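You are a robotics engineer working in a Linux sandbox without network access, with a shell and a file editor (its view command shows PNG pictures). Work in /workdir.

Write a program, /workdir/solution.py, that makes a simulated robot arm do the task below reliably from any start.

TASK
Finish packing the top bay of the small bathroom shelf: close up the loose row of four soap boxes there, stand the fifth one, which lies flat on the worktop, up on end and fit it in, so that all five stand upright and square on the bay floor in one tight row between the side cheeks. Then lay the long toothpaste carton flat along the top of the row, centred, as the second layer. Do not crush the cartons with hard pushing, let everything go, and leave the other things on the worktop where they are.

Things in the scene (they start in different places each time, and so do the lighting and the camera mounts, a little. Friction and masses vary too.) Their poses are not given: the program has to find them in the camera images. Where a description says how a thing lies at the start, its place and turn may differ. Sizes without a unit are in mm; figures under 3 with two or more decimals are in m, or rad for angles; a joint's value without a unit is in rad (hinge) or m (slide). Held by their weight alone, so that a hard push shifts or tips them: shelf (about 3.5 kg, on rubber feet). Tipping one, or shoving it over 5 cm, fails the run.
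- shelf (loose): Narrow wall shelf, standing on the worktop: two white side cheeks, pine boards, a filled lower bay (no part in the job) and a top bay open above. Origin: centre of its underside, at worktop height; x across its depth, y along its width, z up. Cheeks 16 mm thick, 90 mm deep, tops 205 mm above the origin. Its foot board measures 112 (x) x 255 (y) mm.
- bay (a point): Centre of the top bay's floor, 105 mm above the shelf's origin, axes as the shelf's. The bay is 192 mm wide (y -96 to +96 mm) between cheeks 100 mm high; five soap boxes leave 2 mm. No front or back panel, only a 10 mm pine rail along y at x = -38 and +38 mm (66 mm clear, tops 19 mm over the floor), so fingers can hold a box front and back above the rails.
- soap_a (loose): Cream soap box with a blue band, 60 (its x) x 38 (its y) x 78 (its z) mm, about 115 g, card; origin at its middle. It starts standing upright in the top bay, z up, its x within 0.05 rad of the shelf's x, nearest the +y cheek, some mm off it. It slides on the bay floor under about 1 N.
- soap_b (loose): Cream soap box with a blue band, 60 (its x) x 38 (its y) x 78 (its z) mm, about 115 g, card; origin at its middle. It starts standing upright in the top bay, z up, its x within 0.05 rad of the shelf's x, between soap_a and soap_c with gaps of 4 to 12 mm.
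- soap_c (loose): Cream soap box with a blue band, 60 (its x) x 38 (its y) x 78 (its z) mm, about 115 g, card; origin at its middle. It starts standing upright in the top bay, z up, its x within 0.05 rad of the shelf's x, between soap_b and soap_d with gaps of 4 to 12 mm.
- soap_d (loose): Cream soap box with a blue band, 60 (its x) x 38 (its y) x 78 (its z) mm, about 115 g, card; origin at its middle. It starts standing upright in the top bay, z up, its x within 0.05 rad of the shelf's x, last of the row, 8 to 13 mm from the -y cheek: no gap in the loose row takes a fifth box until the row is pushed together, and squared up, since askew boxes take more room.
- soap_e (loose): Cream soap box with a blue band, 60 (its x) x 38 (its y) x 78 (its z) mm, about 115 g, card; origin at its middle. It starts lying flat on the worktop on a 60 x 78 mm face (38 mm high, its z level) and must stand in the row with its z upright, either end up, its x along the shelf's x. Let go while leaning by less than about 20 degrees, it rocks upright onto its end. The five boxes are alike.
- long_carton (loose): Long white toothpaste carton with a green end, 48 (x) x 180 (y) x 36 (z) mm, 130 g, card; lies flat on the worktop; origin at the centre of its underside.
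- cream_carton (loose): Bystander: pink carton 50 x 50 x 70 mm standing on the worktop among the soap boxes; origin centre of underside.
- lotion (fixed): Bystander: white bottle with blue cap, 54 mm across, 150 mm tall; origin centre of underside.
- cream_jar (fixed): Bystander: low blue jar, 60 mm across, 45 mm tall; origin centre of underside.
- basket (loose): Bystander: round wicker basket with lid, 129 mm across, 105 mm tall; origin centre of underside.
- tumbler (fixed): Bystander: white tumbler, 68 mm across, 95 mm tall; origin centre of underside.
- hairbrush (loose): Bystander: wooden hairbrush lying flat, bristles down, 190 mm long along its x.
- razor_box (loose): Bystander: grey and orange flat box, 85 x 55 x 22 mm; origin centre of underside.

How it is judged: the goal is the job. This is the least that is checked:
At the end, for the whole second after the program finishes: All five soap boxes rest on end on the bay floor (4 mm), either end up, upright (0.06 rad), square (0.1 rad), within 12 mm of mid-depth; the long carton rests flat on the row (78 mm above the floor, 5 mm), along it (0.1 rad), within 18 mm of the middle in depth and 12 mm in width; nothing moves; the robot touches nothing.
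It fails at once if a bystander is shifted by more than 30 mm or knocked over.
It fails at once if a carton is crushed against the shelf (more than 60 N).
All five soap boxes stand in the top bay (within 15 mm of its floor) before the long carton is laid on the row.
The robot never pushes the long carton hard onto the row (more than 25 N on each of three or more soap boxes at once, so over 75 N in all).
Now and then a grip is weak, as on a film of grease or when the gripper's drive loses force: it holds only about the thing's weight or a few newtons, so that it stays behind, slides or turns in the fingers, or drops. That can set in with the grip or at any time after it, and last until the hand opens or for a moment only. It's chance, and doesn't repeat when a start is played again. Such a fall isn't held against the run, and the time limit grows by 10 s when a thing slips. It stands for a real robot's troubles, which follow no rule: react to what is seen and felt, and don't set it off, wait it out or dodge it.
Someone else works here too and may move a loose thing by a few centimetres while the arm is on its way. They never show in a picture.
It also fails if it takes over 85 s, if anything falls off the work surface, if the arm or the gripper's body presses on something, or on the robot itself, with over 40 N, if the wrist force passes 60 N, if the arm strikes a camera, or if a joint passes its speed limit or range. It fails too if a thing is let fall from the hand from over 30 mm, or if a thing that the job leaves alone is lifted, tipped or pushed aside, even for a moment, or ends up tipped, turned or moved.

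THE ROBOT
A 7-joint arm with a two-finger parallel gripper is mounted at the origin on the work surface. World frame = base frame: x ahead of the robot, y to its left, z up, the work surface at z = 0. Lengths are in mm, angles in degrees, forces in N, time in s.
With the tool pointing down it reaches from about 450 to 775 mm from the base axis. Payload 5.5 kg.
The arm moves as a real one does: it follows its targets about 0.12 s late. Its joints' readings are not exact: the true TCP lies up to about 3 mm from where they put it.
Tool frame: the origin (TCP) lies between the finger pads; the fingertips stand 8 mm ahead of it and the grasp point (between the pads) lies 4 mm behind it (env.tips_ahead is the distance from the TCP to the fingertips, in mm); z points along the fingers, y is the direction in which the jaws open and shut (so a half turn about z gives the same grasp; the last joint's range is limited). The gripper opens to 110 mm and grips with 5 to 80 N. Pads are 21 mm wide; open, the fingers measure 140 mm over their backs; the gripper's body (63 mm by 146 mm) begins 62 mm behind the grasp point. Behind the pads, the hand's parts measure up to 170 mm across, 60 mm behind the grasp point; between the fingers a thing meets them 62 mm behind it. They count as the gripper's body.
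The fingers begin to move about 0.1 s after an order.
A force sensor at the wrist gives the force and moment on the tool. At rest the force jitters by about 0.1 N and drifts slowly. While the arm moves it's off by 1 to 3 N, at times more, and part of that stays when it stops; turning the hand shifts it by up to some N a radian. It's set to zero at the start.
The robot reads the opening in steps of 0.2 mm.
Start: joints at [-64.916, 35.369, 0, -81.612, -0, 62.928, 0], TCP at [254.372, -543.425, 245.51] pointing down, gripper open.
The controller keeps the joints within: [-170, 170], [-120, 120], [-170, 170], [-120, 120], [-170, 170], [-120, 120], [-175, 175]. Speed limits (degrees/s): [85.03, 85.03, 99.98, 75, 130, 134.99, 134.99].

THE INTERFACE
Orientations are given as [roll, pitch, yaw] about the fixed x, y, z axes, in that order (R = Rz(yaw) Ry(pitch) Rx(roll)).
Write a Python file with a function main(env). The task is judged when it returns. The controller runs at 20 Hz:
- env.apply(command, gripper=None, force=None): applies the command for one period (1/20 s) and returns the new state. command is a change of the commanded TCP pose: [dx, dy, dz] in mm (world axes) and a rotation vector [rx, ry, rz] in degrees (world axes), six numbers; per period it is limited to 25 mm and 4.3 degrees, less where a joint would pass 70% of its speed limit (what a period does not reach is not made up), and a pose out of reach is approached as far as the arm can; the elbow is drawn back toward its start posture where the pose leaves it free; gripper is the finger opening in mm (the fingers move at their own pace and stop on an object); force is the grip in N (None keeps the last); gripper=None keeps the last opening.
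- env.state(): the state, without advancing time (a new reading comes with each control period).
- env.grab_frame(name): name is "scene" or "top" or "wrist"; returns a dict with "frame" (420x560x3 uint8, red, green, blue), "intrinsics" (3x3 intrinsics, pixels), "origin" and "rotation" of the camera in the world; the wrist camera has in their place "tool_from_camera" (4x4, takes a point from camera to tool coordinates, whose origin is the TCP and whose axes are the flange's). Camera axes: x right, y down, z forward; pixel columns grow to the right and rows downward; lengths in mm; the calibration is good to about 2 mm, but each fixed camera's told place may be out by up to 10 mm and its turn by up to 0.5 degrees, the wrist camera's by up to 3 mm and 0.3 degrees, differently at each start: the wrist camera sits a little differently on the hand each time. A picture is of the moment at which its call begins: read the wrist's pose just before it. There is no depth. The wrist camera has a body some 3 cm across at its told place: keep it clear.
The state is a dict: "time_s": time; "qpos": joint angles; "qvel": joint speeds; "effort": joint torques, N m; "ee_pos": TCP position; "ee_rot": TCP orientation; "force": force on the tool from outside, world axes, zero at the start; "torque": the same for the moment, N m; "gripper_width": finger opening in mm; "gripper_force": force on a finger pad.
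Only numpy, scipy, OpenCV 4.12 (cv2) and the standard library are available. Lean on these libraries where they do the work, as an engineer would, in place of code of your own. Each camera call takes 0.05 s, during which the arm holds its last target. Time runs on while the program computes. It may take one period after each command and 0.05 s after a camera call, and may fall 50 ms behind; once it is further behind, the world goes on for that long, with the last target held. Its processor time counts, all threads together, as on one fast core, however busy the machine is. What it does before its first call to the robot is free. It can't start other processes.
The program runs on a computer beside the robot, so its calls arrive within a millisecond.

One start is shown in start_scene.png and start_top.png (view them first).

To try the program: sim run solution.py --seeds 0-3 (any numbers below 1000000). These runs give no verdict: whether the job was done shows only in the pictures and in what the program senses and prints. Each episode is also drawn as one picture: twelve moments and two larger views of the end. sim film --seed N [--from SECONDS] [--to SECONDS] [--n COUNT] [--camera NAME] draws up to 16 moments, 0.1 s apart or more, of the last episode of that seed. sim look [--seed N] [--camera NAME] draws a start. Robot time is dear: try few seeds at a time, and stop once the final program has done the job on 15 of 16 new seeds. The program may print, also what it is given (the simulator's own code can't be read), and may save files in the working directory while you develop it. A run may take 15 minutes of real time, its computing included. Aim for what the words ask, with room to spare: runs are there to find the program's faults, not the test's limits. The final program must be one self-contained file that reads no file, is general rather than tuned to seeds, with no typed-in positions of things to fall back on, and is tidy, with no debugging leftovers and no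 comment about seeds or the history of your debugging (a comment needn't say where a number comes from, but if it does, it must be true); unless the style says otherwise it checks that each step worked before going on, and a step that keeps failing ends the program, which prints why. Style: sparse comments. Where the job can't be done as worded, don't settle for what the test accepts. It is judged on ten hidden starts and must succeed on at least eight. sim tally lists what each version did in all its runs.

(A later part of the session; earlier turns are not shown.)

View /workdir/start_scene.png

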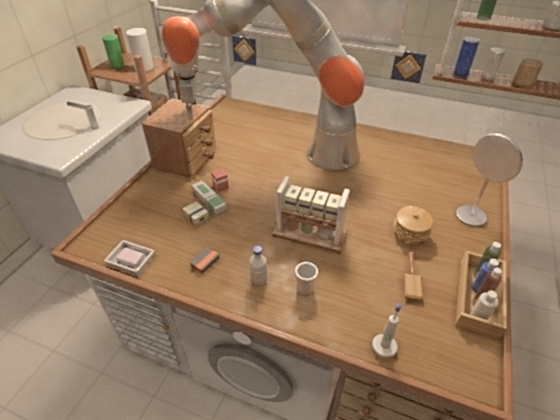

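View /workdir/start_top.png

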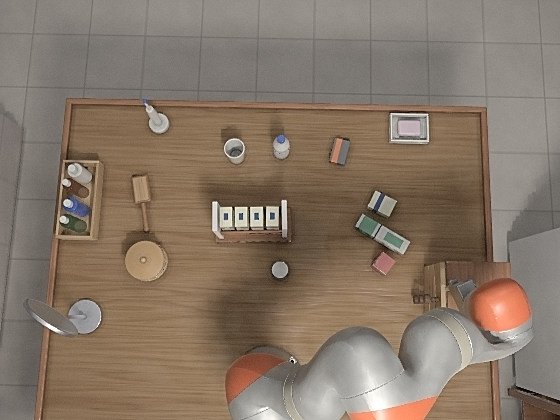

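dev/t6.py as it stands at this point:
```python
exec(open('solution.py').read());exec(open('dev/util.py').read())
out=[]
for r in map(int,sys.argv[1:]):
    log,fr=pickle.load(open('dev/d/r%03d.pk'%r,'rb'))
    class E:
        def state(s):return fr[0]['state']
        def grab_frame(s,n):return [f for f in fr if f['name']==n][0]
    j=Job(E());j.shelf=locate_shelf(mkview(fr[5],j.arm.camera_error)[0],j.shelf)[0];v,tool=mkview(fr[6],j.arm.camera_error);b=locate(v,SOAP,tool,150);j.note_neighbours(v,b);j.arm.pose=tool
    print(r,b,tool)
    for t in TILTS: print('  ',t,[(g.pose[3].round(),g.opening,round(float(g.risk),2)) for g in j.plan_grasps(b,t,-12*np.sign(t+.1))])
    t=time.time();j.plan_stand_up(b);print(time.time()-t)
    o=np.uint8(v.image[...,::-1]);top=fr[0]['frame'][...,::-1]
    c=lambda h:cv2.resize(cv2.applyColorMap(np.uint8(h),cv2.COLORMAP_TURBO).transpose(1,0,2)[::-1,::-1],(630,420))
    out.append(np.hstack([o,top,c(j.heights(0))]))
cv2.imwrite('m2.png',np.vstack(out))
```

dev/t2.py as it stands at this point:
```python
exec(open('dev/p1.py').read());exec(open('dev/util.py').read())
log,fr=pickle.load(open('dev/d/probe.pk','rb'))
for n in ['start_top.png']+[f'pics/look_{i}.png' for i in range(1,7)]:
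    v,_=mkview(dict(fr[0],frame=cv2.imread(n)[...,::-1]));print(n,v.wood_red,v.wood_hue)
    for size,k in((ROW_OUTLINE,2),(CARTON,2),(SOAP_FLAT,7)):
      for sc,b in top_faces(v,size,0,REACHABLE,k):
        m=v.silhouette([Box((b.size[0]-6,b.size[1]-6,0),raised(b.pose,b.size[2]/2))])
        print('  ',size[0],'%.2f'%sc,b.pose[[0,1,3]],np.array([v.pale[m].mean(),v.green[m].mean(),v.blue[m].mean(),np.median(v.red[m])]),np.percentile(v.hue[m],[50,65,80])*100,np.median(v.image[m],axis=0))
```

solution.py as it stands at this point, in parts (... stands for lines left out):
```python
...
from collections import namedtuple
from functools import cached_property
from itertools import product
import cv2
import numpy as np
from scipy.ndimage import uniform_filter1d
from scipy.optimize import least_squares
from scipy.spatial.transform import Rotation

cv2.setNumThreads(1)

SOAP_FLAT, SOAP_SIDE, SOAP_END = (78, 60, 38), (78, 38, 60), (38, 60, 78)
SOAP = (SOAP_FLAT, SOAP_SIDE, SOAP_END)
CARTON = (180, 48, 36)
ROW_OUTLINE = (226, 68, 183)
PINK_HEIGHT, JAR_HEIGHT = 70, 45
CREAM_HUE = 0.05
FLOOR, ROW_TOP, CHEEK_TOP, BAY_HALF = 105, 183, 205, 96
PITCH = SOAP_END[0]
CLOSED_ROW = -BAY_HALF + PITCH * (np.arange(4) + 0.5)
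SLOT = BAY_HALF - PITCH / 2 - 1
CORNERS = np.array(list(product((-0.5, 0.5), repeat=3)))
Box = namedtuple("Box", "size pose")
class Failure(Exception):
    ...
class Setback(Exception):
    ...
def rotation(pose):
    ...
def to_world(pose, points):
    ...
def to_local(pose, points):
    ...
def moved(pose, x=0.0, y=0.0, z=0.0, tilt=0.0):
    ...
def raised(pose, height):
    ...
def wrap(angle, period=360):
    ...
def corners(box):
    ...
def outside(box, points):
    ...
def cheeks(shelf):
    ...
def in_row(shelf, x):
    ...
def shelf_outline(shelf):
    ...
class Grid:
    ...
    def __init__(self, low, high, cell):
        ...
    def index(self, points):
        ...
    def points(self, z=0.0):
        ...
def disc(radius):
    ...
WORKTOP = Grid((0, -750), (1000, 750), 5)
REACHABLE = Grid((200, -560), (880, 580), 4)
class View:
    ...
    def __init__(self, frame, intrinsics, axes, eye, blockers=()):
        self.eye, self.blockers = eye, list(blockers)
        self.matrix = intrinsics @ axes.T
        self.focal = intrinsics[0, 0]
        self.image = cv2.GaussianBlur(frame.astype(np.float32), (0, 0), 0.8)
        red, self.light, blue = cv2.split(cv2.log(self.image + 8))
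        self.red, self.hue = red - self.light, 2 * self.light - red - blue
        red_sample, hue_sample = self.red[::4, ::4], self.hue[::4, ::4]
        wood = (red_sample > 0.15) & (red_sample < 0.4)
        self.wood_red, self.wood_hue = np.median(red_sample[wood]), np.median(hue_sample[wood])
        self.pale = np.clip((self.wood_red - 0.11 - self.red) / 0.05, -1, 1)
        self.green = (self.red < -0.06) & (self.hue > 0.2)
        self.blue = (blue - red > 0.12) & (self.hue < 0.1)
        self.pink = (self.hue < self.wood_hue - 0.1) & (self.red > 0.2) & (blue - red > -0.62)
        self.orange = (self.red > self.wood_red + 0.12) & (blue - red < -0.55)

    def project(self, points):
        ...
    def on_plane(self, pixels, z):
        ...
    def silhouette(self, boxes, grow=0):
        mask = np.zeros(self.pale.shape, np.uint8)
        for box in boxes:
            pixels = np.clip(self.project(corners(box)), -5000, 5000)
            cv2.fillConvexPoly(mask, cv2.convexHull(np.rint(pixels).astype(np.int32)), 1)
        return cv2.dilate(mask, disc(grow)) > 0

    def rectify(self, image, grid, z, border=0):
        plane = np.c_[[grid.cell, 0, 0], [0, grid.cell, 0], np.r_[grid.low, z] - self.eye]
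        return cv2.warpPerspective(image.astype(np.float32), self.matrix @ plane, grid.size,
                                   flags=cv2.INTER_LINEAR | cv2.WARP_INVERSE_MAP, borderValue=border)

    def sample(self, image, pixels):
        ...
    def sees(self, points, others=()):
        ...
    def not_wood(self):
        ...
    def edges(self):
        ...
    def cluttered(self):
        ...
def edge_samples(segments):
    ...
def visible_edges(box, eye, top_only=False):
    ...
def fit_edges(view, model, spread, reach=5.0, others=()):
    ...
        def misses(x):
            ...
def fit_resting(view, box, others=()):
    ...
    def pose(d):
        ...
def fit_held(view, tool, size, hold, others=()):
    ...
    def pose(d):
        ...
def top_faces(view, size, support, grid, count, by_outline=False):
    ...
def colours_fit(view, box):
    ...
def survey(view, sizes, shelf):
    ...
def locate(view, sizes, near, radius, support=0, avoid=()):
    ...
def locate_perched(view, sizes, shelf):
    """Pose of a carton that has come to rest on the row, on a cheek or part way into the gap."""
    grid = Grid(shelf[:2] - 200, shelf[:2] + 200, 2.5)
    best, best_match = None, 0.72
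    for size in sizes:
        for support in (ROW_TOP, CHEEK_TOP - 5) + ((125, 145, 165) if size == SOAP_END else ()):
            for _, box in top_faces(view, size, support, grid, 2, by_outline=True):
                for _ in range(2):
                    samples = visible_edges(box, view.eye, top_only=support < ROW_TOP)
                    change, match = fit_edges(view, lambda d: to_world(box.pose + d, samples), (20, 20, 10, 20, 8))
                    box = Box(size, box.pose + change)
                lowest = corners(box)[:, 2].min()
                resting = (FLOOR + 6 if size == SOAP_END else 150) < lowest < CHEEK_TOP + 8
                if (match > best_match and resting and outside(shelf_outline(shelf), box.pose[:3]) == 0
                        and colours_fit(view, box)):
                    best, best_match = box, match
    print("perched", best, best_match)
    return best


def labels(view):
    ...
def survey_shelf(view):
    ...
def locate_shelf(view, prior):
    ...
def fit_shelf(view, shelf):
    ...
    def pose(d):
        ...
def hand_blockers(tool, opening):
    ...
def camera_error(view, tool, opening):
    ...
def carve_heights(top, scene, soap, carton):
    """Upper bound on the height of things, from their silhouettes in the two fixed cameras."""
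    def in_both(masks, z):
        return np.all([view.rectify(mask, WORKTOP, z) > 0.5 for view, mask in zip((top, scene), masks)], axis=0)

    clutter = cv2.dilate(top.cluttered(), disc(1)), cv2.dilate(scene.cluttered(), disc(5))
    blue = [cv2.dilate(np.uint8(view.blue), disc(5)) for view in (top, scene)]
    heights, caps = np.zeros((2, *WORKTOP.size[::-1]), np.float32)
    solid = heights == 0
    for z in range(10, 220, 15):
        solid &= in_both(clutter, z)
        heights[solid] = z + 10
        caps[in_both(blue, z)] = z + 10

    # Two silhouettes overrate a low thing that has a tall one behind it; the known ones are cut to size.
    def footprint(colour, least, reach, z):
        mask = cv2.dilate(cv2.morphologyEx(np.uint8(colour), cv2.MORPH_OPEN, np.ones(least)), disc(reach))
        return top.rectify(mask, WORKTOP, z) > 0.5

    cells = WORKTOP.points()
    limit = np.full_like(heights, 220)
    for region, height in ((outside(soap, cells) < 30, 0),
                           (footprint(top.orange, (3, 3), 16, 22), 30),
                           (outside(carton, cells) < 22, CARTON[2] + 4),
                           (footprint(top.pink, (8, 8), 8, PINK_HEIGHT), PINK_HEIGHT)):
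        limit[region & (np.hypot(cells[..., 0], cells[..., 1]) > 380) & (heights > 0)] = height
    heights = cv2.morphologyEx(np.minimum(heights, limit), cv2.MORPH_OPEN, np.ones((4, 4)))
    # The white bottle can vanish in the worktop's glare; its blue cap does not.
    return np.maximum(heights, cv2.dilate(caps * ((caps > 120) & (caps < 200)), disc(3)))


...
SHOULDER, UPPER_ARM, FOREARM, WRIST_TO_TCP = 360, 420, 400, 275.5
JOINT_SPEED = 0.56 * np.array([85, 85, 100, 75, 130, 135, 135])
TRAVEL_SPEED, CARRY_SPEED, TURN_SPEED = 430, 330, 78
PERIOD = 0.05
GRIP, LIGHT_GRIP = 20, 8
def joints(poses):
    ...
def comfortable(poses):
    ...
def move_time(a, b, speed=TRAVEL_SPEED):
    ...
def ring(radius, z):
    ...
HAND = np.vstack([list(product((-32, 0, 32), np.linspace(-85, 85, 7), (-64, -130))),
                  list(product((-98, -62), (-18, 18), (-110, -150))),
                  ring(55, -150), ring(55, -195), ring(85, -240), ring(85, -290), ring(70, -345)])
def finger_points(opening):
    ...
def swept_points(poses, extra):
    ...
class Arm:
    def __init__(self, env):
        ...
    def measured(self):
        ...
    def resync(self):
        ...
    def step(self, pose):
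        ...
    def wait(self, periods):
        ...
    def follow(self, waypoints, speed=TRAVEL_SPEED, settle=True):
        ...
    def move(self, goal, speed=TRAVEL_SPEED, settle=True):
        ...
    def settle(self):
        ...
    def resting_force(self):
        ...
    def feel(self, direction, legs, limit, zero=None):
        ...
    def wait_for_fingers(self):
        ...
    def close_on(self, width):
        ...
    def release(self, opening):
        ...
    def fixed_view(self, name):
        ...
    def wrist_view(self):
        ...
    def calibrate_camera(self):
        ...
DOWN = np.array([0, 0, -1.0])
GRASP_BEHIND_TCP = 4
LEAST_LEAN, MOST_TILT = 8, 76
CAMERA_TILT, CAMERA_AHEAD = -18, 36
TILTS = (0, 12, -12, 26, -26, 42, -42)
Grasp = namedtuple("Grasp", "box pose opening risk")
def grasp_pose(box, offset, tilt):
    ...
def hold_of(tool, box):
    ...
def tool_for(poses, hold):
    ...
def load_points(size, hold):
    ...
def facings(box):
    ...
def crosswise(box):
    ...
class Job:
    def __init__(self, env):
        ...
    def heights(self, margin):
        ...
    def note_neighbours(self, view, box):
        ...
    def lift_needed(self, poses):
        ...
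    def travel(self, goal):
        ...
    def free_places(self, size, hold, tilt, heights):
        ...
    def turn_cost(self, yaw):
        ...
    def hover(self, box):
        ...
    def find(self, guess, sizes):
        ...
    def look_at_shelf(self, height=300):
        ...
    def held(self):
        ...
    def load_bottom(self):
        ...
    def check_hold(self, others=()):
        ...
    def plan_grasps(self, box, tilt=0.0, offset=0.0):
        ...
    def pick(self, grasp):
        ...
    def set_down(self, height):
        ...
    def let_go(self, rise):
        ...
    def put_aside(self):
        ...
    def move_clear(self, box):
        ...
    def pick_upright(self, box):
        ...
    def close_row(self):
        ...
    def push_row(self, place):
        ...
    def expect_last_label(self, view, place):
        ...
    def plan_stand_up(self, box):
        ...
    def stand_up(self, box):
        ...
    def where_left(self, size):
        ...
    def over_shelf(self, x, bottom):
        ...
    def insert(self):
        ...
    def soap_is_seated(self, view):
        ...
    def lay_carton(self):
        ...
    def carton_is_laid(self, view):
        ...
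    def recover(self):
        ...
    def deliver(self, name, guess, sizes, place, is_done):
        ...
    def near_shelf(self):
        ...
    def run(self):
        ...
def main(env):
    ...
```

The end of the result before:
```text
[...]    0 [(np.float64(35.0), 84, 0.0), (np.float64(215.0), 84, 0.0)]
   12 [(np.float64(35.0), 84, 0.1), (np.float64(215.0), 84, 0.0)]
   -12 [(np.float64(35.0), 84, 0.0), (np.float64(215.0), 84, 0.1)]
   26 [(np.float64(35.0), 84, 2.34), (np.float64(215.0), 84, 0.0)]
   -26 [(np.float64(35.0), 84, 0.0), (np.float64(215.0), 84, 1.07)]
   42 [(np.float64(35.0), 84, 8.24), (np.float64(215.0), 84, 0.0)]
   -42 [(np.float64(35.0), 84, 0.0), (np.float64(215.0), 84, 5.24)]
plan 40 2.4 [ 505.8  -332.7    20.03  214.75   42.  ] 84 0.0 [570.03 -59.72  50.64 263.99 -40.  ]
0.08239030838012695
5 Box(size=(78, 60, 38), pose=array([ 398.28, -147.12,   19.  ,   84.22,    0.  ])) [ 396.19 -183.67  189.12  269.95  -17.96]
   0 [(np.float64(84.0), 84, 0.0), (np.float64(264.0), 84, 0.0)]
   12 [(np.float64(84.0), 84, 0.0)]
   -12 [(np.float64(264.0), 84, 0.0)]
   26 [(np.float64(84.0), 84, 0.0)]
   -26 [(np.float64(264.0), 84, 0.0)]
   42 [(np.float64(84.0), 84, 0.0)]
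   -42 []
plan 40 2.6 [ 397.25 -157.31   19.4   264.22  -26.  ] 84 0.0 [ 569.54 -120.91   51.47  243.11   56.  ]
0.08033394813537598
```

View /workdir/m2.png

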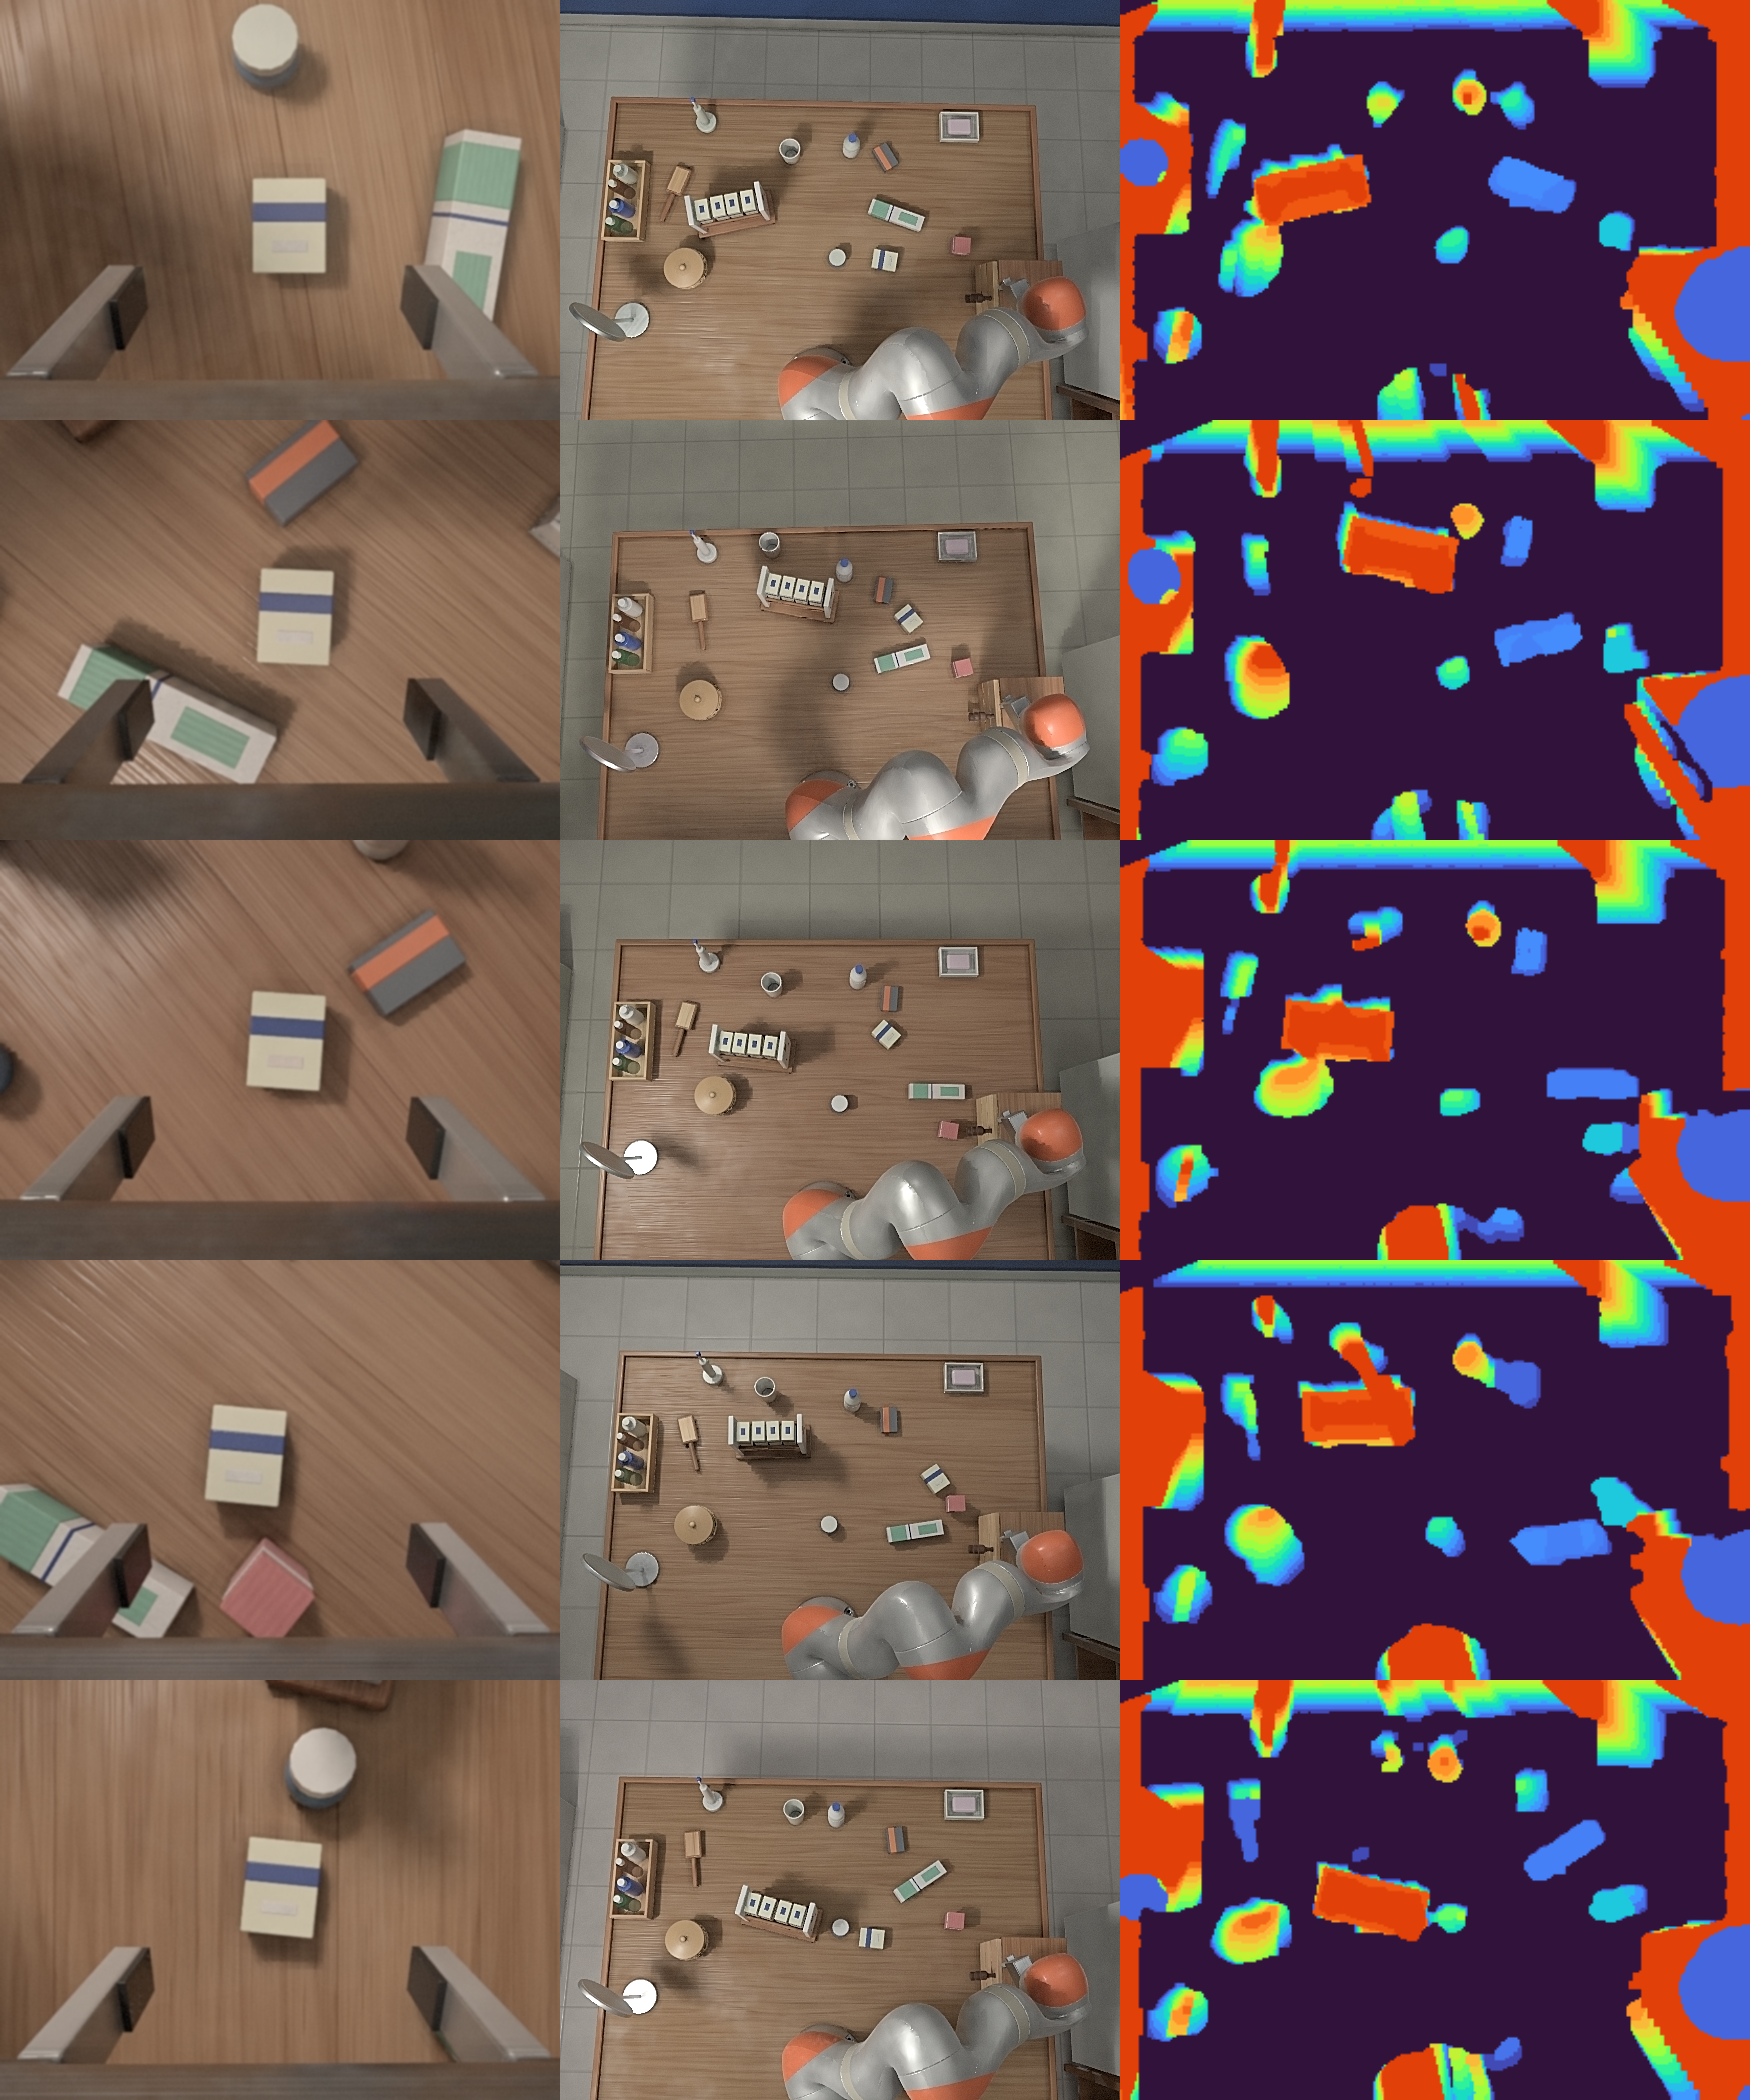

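```bash
cd /workdir; python3 - <<'E'
s=open('solution.py').read()
def rep(a,b):
    global s
    assert s.count(a)>=1,a
    s=s.replace(a,b)
def between(a,b,new):
    global s
    i=s.index(a);j=s.index(b,i);s=s[:i]+new+s[j:]
between("    def footprint(","    heights = cv2.morphologyEx(np.minimum",'''    def footprint(colour, areas, reach, z):
        colour = cv2.morphologyEx(np.uint8(colour), cv2.MORPH_OPEN, np.ones((3, 3)))
        _, blobs, stats, _ = cv2.connectedComponentsWithStats(colour)
        area = stats[:, cv2.CC_STAT_AREA]
        mask = np.uint8((area > areas[0]) & (area < areas[1]))[blobs]
        return top.rectify(cv2.dilate(mask, disc(reach)), WORKTOP, z) > 0.5

    cells = WORKTOP.points()
    limit = np.full_like(heights, 220)
    for region, height in ((outside(soap, cells) < 30, 0),
                           (footprint(top.orange, (70, 260), 14, RAZOR_HEIGHT), RAZOR_HEIGHT + 4),
                           (outside(carton, cells) < 22, CARTON[2] + 4),
                           (footprint(top.pink, (150, 600), 6, PINK_HEIGHT), PINK_HEIGHT)):
        limit[region] = height
''')
rep("np.ones((4, 4))","np.ones((3, 3))")
rep("PINK_HEIGHT, JAR_HEIGHT = 70, 45","PINK_HEIGHT, JAR_HEIGHT, RAZOR_HEIGHT = 70, 45, 22")
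rep("self.orange = (self.red > self.wood_red + 0.12) & (blue - red < -0.55)","self.orange = (self.red > self.wood_red + 0.09) & (blue - red < -0.5) & (red > wood_light + self.wood_red)")
rep("        self.pale = np.clip(","        wood_light = np.median(self.light[::4, ::4][wood])\n        self.pale = np.clip(")
rep("def rectify(self, image, grid, z, border=0)","def rectify(self, image, grid, z)");rep(", borderValue=border","")
open('solution.py','w').write(s)
E
python3 dev/t6.py 9 7 8 6 5 2| grep -E "plan|^[0-9] |^ +0 "; python3 -c "
import cv2,numpy as np
m=cv2.imread('m2.png')[:,1120:];cv2.imwrite('m2.png',np.vstack([np.hstack(np.split(m[:1260],3)),np.hstack(np.split(m[1260:],3))]))"
cat > dev/inj.py <<'E'

_apply=_Env.apply
def _inj(s,c,g=None,f=None):
    st=s.e.state()
    if not hasattr(s,'n'): s.n=0;s.was=False;s.until=-1;s.done=set()
    now=st['gripper_force']>3
    if now and not s.was and st['time_s']>s.until+1: s.n+=1
    s.was=now
    for k,(n,cond) in enumerate(FAULTS):
        if k not in s.done and s.n==n and now and cond(st,s):
            s.done.add(k);s.until=st['time_s']+.3;s.w=st['gripper_width']+4;_b.print('INJECT',st['time_s'],st['ee_pos'])
    if st['time_s']<s.until: g=s.w
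    return _apply(s,c,g,f)
_Env.apply=_inj
_slow=lambda st:np.abs(st['qvel']).max()<3
E
cat > dev/goi.sh <<'E'
cd /workdir; (cat solution.py dev/wrap.py dev/inj.py; echo "FAULTS=$2") > dev/devi.py; sim run dev/devi.py --seeds $1
E
bash dev/goi.sh 6 "[(3,lambda st,s:st['ee_pos'][2]>230),]"; bash dev/goi.sh 7 "[(3,lambda st,s:st['ee_pos'][2]>270 and _slow(st)),(4,lambda st,s:st['ee_pos'][2]>150)]"
```

View /workdir/m2.png

```text
9 Box(size=(78, 60, 38), pose=array([ 401.19, -204.4 ,   19.  ,   80.03,    0.  ])) [ 386.04 -223.25  189.09  260.    -17.98]
   0 [(np.float64(80.0), 84, 0.0), (np.float64(260.0), 84, 0.0)]
plan 40 3.3 [ 399.42 -214.49   19.4   260.03  -26.  ] 84 0.0 [ 389.61 -300.95   51.47  247.43   56.  ]
7 Box(size=(78, 60, 38), pose=array([ 610.34, -282.9 ,   19.  ,   37.29,    0.  ])) [ 568.51 -298.96  189.08  220.02  -17.97]
   0 [(np.float64(37.0), 84, 0.0), (np.float64(217.0), 84, 0.0)]
plan 40 3.0 [ 602.19 -289.11   19.4   217.29  -26.  ] 84 0.0 [449.98 271.03  51.47  90.96  56.  ]
8 Box(size=(78, 60, 38), pose=array([ 605.95, -206.41,   19.  ,   46.14,    0.  ])) [ 576.89 -231.3   189.06  230.01  -17.97]
   0 [(np.float64(46.0), 84, 0.0), (np.float64(226.0), 84, 0.0)]
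plan 40 2.4 [ 599.49 -213.13   20.03  226.14  -42.  ] 84 0.0 [ 599.88 -120.25   50.64  243.69   40.  ]
6 Box(size=(78, 60, 38), pose=array([ 498.14, -338.02,   19.  ,   34.75,    0.  ])) [ 480.7  -386.8   189.1   220.04  -17.97]
   0 [(np.float64(35.0), 84, 0.0), (np.float64(215.0), 84, 0.0)]
plan 40 2.4 [ 505.8  -332.7    20.03  214.75   42.  ] 84 0.0 [570.03 -59.72  50.64 263.99 -40.  ]
5 Box(size=(78, 60, 38), pose=array([ 398.28, -147.12,   19.  ,   84.22,    0.  ])) [ 396.19 -183.67  189.12  269.95  -17.96]
   0 [(np.float64(84.0), 84, 0.0), (np.float64(264.0), 84, 0.0)]
plan 40 2.6 [ 397.25 -157.31   19.4   264.22  -26.  ] 84 0.0 [ 569.54 -120.91   51.47  243.11   56.  ]
2 Box(size=(78, 60, 38), pose=array([ 462.14, -221.81,   19.  ,   82.57,    0.  ])) [ 448.11 -243.85  189.03  269.97  -17.99]
   0 [(np.float64(83.0), 84, 0.0), (np.float64(263.0), 84, 0.0)]
plan 40 2.7 [ 460.81 -231.97   19.4   262.57  -26.  ] 84 0.0 [ 539.58 -240.94   51.47  246.04   56.  ]
seed 6: ran (67.59 s, 6.94 s of it while the program computed)
  peaks (forces smoothed over 0.04 s; joint_speed as a share of its limit): {'wrist_N': 8.7, 'joint_speed': 0.67}
  printed:
    2.9 shelf [617.9 136.6   0.  266.2   0. ] [-72.  -23.8  19.   68.5]
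    3.6 labels [68.1 -0.5]
    7.6 push True [  37.5    0.  -154. ] [ -3.6 -13.4   0.5]
    9.0 shelf [619.1 136.4   0.  266.2   0. ] [-76.9 -38.7  -0.5  37.5]
    10.9 plan 40 2.9 [ 439.8 -241.1   19.4  233.8   26. ] 84 0.0 [ 569.9 -119.    51.5  273.1  -56. ]
    14.5 hold [  9.    4.9 -26. ] [  9.9   5.8 -25.9] 0.9176470588235294 19.972811937332153
    18.1 set down True 0.3198473701697395
    19.8 grasps [ 570.9 -125.8   39.    92.8    0. ] [(84, 0.0), (84, 0.0)]
    22.8 hold [ 0. 15. -0.] [-0.1 15.1  0.4] 0.96875 19.97778832912445
    INJECT 23.6417 [584.1 -89.9 237.4]
    24.1 soap box: the carton left the fingers
    25.4 shelf [618.4 136.3   0.  266.5   0. ] [-77.2 -38.9  -0.8  37.2]
    25.4 seated [ 0.  -0.2  1.2] 0.390625 False
    26.9 perched Box(size=(78, 60, 38), pose=array([613.9, 122.1, 203.9,  85.4,   3.6])) 0.8695652173913043
    27.0 plan 40 2.8 [613.2 112.7 204.3 265.4 -45.6] 84 0.0 [ 479.7 -119.9   50.6  166.    40. ]
    27.0 plan 40 2.2 [614.7 131.3 205.5 265.4  38.4] 84 0.0 [ 570.1 -119.7   50.6  258.1  -40. ]
    30.1 soap box: the fingers closed to 35 mm, not 60 mm
    31.9 shelf [618.6 136.1   0.  266.5   0. ] [-77.3 -39.   -0.9  37. ]
    31.9 seated [-0.  -2.3  1.4] 0.40625 False
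    33.6 perched Box(size=(78, 60, 38), pose=array([614. , 121.8, 203.5,  85.4,   2.8])) 0.8695652173913043
    33.6 plan 40 2.8 [613.2 112.5 204.  265.4 -44.8] 84 0.0 [ 479.7 -119.9   50.6  166.    40. ]
    33.6 plan 40 2.2 [614.7 131.1 205.  265.4  39.2] 84 0.0 [ 570.1 -119.7   50.6  258.1  -40. ]
    36.8 soap box: the fingers closed to 35 mm, not 60 mm
    38.6 shelf [618.5 136.3   0.  266.5   0. ] [-76.9 -38.7  -0.9  37.4]
    38.6 seated [-0.   2.5  0.9] 0.390625 False
    40.3 perched Box(size=(78, 60, 38), pose=array([614. , 122. , 203.9,  85.4,   3.3])) 0.8695652173913043
    40.4 plan 40 2.8 [613.2 112.6 204.4 265.4 -45.3] 84 0.0 [ 479.7 -119.9   50.6  166.    40. ]
    40.4 plan 40 2.2 [614.7 131.2 205.5 265.4  38.7] 84 0.0 [ 570.1 -119.7   50.6  258.1  -40. ]
    43.5 soap box: the fingers closed to 35 mm, not 60 mm
    45.3 shelf [618.4 136.2   0.  266.5   0. ] [-77.4 -39.1  -0.9  37.1]
    45.3 seated [-0.   2.7  1.5] 0.390625 False
    47.0 perched Box(size=(38, 60, 78), pose=array([610.4,  83.2, 191.7,  85.6, -25.5])) 0.875
    47.0 grasps [610.4  83.2 191.7  85.6 -25.5] [(84, 0.0), (84, 0.0)]
    49.8 soap box: the fingers closed to 35 mm, not 60 mm
    51.5 shelf [618.6 136.2   0.  266.5   0. ] [-77.2 -39.1  -0.7  37.2]
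    51.5 seated [ 0.  -2.6  1.3] 0.390625 False
    53.0 perched Box(size=(78, 60, 38), pose=array([614. , 122. , 203.5,  85.4,   3.4])) 0.8695652173913043
    53.1 plan 40 2.8 [613.3 112.6 204.  265.4 -45.4] 84 0.0 [ 479.7 -119.9   50.6  166.    40. ]
    53.1 plan 40 2.2 [614.8 131.2 205.1 265.4  38.6] 84 0.0 [ 570.1 -119.7   50.6  258.1  -40. ]
    56.2 soap box: the fingers closed to 35 mm, not 60 mm
    58.1 shelf [618.2 136.3   0.  266.3   0. ] [-77.1 -38.8  -0.8  37.2]
    58.1 seated [-0.   1.8  1.2] 0.375 False
    59.7 perched Box(size=(78, 60, 38), pose=array([613.9, 122.1, 204.2,  85.6,   4.1])) 0.8695652173913043
    59.8 plan 40 2.8 [613.2 112.8 204.6 265.6 -46.1] 84 0.0 [ 479.7 -119.9   50.6  166.    40. ]
    59.8 plan 40 2.2 [614.6 131.3 205.9 265.6  37.9] 84 0.0 [ 570.1 -119.7   50.6  258.1  -40. ]
    62.9 soap box: the fingers closed to 35 mm, not 60 mm
    64.7 shelf [618.5 136.2   0.  266.5   0. ] [-77.2 -39.2  -0.9  37.3]
    64.7 seated [ 0.  -2.5  1.1] 0.40625 False
    66.2 perched Box(size=(78, 60, 38), pose=array([614. , 122. , 203.6,  85.4,   3.4])) 0.8695652173913043
    66.2 stopped: the soap box could not be put in its place
    /workdir/dev/d/r010.pk
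seed 6 drawn, picture: /workdir/pics/film_11_6.png
1 run
seed 7: ran (58.11 s, 0.96 s of it while the program computed)
  peaks (forces smoothed over 0.04 s; joint_speed as a share of its limit): {'wrist_N': 13.61, 'joint_speed': 0.61}
  printed:
    3.0 shelf [494.  231.1   0.  262.2   0. ] [-72.8 -25.   21.3  66.2]
    3.7 labels [65.9 -0.5]
    7.4 push True [  38.6    0.  -154. ] [ -5.  -11.9   4.1]
    8.9 shelf [493.6 231.1   0.  262.1   0. ] [-75.8 -37.6   0.6  38.7]
    11.2 plan 40 5.3 [ 447.  -336.6   19.4   25.9  -26. ] 84 0.0 [600.5   0.9  51.5  60.   56. ]
    17.1 hold [-9.   4.9 26. ] [-9.1  5.1 25.9] 1.0 19.98548448085785
    20.9 set down True 0.637902145769246
    23.6 grasps [597.6  -3.1  39.   60.    0. ] [(84, 0.0), (84, 0.0)]
    26.8 hold [ 0. 15. -0.] [-0.3 14.   0.3] 0.96875 19.96758610010147
    30.1 hold [-0.3 15.  -0. ] [-0.2 15.   0.8] 0.9791666666666666 19.9674054980278
    30.1 labels [38.5 -1. ]
    32.4 cheek [  77.9    0.  -231. ] [-2.9  2.6 -0.5]
    36.0 down True 105.02378728642594 [-7.5 -4.3 13.4]
    37.5 shelf [494.1 231.    0.  262.2   0. ] [-75.9 -37.8   0.5  38.7  77.5]
    37.5 seated [-1.4  0.6 -3.6] 1.0 True
    40.0 grasps [ 671.6 -224.    18.   129.     0. ] [(72, 1.9), (72, 1.9)]
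    43.9 hold [ 0. -1.  0.] [-0.4 -2.3 -0.6] 0.9428571428571428 19.971646070480347
    INJECT 44.5583 [ 671.4 -217.   154.1]
    45.1 long carton: the carton left the fingers
    47.3 grasps [ 652.5 -179.7   18.   113.     0. ] [(72, 0.0), (72, 0.0)]
    50.9 hold [ 0. -1. -0.] [-0.2 -2.2 -0.9] 0.9285714285714286 19.967096149921417
    53.4 hold [-0.2 -1.  -0. ] [-0.2 -2.4 -0.3] 0.9428571428571428 19.96700942516327
    53.4 shelf [493.2 230.6   0.  262.1   0. ]
    55.6 down True 182.87651116279193 [-4.7 -2.4 13.2]
    56.8 shelf [494.1 231.    0.  262.2   0. ] []
    56.8 laid [ 0.2 -0.9  0. ] -0.238844756410856 0.9196428571428571
    56.8 done: five soap boxes in the row, the long carton on top
    /workdir/dev/d/r011.pk
seed 7 drawn, picture: /workdir/pics/film_12_7.png
1 run
```

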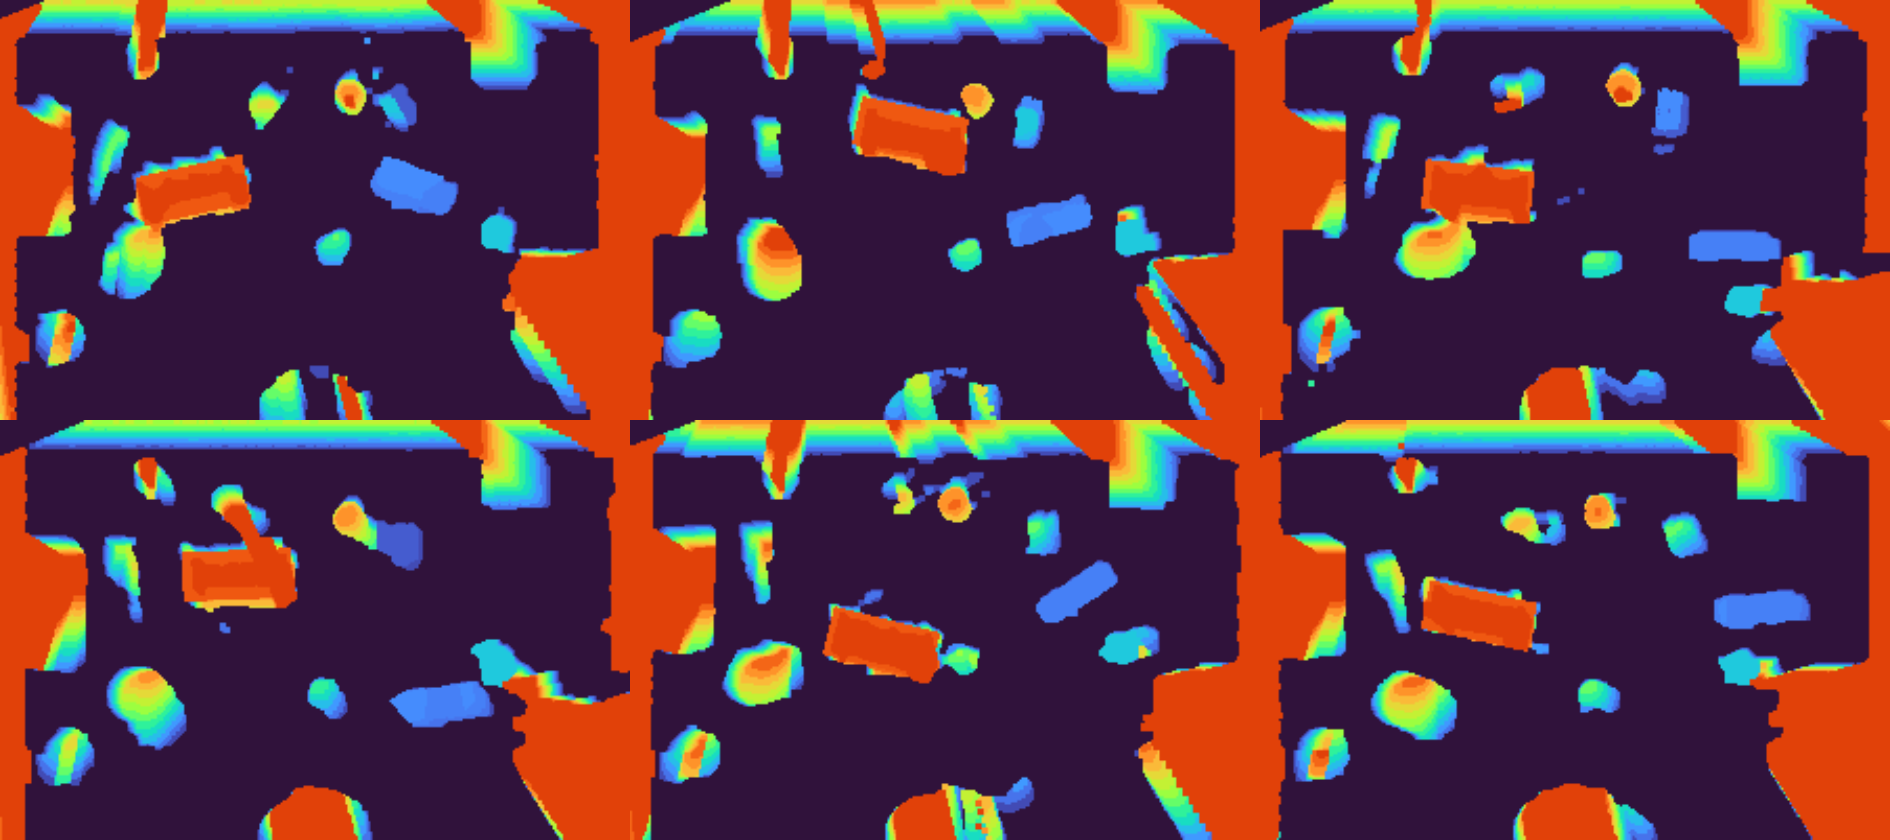

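```bash
cd /workdir; python3 - <<'E'
s=open('solution.py').read()
def rep(a,b):
    global s
    assert s.count(a)>=1,a
    s=s.replace(a,b)
rep('''    best, best_match = None, 0.72
''','''    seen = labels(view)
    offsets = to_local(shelf, seen)[:, None, :2] - np.c_[CLOSED_ROW, np.zeros(4)]
    row_labels = seen[np.linalg.norm(offsets, axis=2).min(axis=1) < 4]
    best, best_match = None, 0.72
''')
rep('''                if (match > best_match and resting and outside(shelf_outline(shelf), box.pose[:3]) == 0
                        and colours_fit(view, box)):
''','''                # The row's own seams can pass for a box, but a real one would hide the labels under it.
                if (match > best_match and resting and outside(shelf_outline(shelf), box.pose[:3]) == 0
                        and view.sees(row_labels, [box]).all() and colours_fit(view, box)):
''')
open('solution.py','w').write(s)
E
cat > dev/t7.py <<'E'
exec(open('solution.py').read());exec(open('dev/util.py').read())
log,fr=pickle.load(open('dev/d/r010.pk','rb'))
v,tool=mkview(fr[2],block=False);err=camera_error(v,tool,110.6);out=[]
for t in(26.1,32.8,46.2,52.2):
    f=min(fr,key=lambda f:abs(f['state']['time_s']-t));v,tool=mkview(f,err);sh=np.array([618.4,136.3,0,266.5,0])
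    print(f['state']['time_s'],to_local(sh,labels(v))[:,:2].ravel());t=time.time();b=locate_perched(v,SOAP,sh);print(time.time()-t);out.append(draw(v,[b],1))
cv2.imwrite('m.png',np.hstack(out[:3]))
E
python3 dev/t7.py
bash dev/goi.sh 6 "[(3,lambda st,s:st['ee_pos'][2]>230),]"; bash dev/goi.sh 8 "[(3,lambda st,s:st['ee_pos'][2]>270 and np.abs(st['qvel']).max()<12),]"
```

View /workdir/m.png

```text
26.1417 [-76.66  -2.48 -38.65  -1.92  -0.57  -0.4   37.68   0.23]
perched None 0.72
0.8589074611663818
32.65 [-76.72  -2.47 -38.6   -2.05  -0.57  -0.38  37.79   0.19]
perched None 0.72
0.8828799724578857
46.025 [-76.71  -2.6  -38.64  -1.97  -0.57  -0.28  37.76   0.22]
perched None 0.72
0.8512094020843506
52.1583 [-76.66  -2.51 -38.61  -2.05  -0.61  -0.33  37.76   0.35]
perched None 0.72
0.8899276256561279
seed 6: ran (36.19 s, 1.84 s of it while the program computed)
  peaks (forces smoothed over 0.04 s; joint_speed as a share of its limit): {'wrist_N': 10.02, 'joint_speed': 0.62}
  printed:
    2.9 shelf [619.  136.5   0.  266.1   0. ] [-72.  -23.8  19.   68.5]
    3.5 labels [68.1  0.5]
    7.5 push True [  37.7    0.  -154. ] [ -3.8 -14.4   0.8]
    8.9 shelf [619.  136.5   0.  266.2   0. ] [-76.8 -38.8  -0.5  37.5]
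    10.9 plan 40 2.9 [ 439.8 -241.1   19.4  233.8   26. ] 84 0.0 [ 569.9 -119.    51.5  273.1  -56. ]
    14.5 hold [  9.    4.9 -26. ] [ 10.    5.8 -25.8] 0.9058823529411765 19.973401129245758
    18.1 set down True 0.2822278033437158
    19.8 grasps [ 571.  -125.7   39.    92.6    0. ] [(84, 0.0), (84, 0.0)]
    22.8 hold [-0. 15.  0.] [-0.2 15.1  0.4] 0.9895833333333334 19.981607794761658
    INJECT 23.575 [584.1 -89.9 237.4]
    24.1 soap box: the carton left the fingers
    25.4 shelf [618.4 136.3   0.  266.5   0. ] [-77.3 -38.9  -0.8  37.2]
    25.4 seated [-0.   2.1  1.1] 0.375 False
    27.0 perched None 0.72
    34.9 stopped: there is no room to stand the soap box up
    /workdir/dev/d/r012.pk
seed 6 drawn, picture: /workdir/pics/film_13_6.png
1 run
seed 8: ran (51.11 s, 0.96 s of it while the program computed)
  peaks (forces smoothed over 0.04 s; joint_speed as a share of its limit): {'wrist_N': 12.8, 'joint_speed': 0.65}; upsets: ['soap_e was moved 16 mm at 16.2 s']
  printed:
    3.1 shelf [632.3 223.3   0.  277.7   0. ] [-71.3 -25.4  22.   66.6]
    3.8 labels [66.7 -0.1]
    8.8 push False [  31.    0. -154.] [ 4.7  3.4 -0.2]
    10.2 shelf [632.2 223.3   0.  277.8   0. ] [-74.7 -36.5   1.7  40.1]
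    10.8 labels [40.3  0.1]
    13.5 push True [  37.3    0.  -154. ] [ 6.1 -5.4 -0.2]
    15.0 shelf [632.3 223.2   0.  277.8   0. ] [-77.2 -39.   -0.7  37.2]
    16.9 plan 40 2.5 [ 454.6 -139.5   20.   254.6  -42. ] 84 0.0 [ 570.  -210.3   50.6  264.8   40. ]
    20.0 hold [-6.2  7.  42. ] [-5.6  6.8 42.9] 0.8653846153846154 19.998081922531128
    23.4 set down True 0.25654998228854
    25.7 grasps [ 570.7 -205.3   39.    84.5    0. ] [(84, 0.0), (84, 0.0)]
    28.7 hold [ 0. 15. -0.] [ 0.6 15.4 -0.1] 0.7604166666666666 19.972078800201416
    30.7 hold [ 0.6 15.  -0. ] [ 0.6 15.4 -0.1] 0.8541666666666666 19.971973299980164
    30.7 labels [37.3 -1. ]
    33.0 cheek [  78.2    0.  -231. ] [ 3.4  7.1 -0.3]
    36.6 down True 105.40356499633214 [ 0.3  2.9 15. ]
    38.0 shelf [631.9 222.2   0.  277.5   0. ] [-78.3 -40.   -1.9  36.2  76.4]
    38.0 seated [ 1.1 -0.7  1. ] 0.9375 True
    40.2 grasps [ 511.6 -383.2   18.    68.     0. ] [(72, 0.0), (72, 0.0)]
    43.3 hold [-0. -1. -0.] [ 0.1 -2.2 -0.1] 0.7714285714285715 19.97688889503479
    46.2 hold [ 0.1 -1.  -0. ] [-0.3 -2.8 -0.4] 0.6714285714285714 19.97683882713318
    46.5 rehold [-0.9 -1.4 -2.4] 0.7410714285714286
    46.5 shelf [634.  223.4   0.  278.9   0. ]
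    48.6 down True 183.3803737332029 [ 1.2  3.  14.8]
    49.8 shelf [632.2 223.1   0.  277.7   0. ] []
    49.8 laid [2.3 0.5 0. ] 0.26146519909974586 0.8454545454545455
    49.8 done: five soap boxes in the row, the long carton on top
    /workdir/dev/d/r013.pk
seed 8 drawn, picture: /workdir/pics/film_14_8.png
1 run
```

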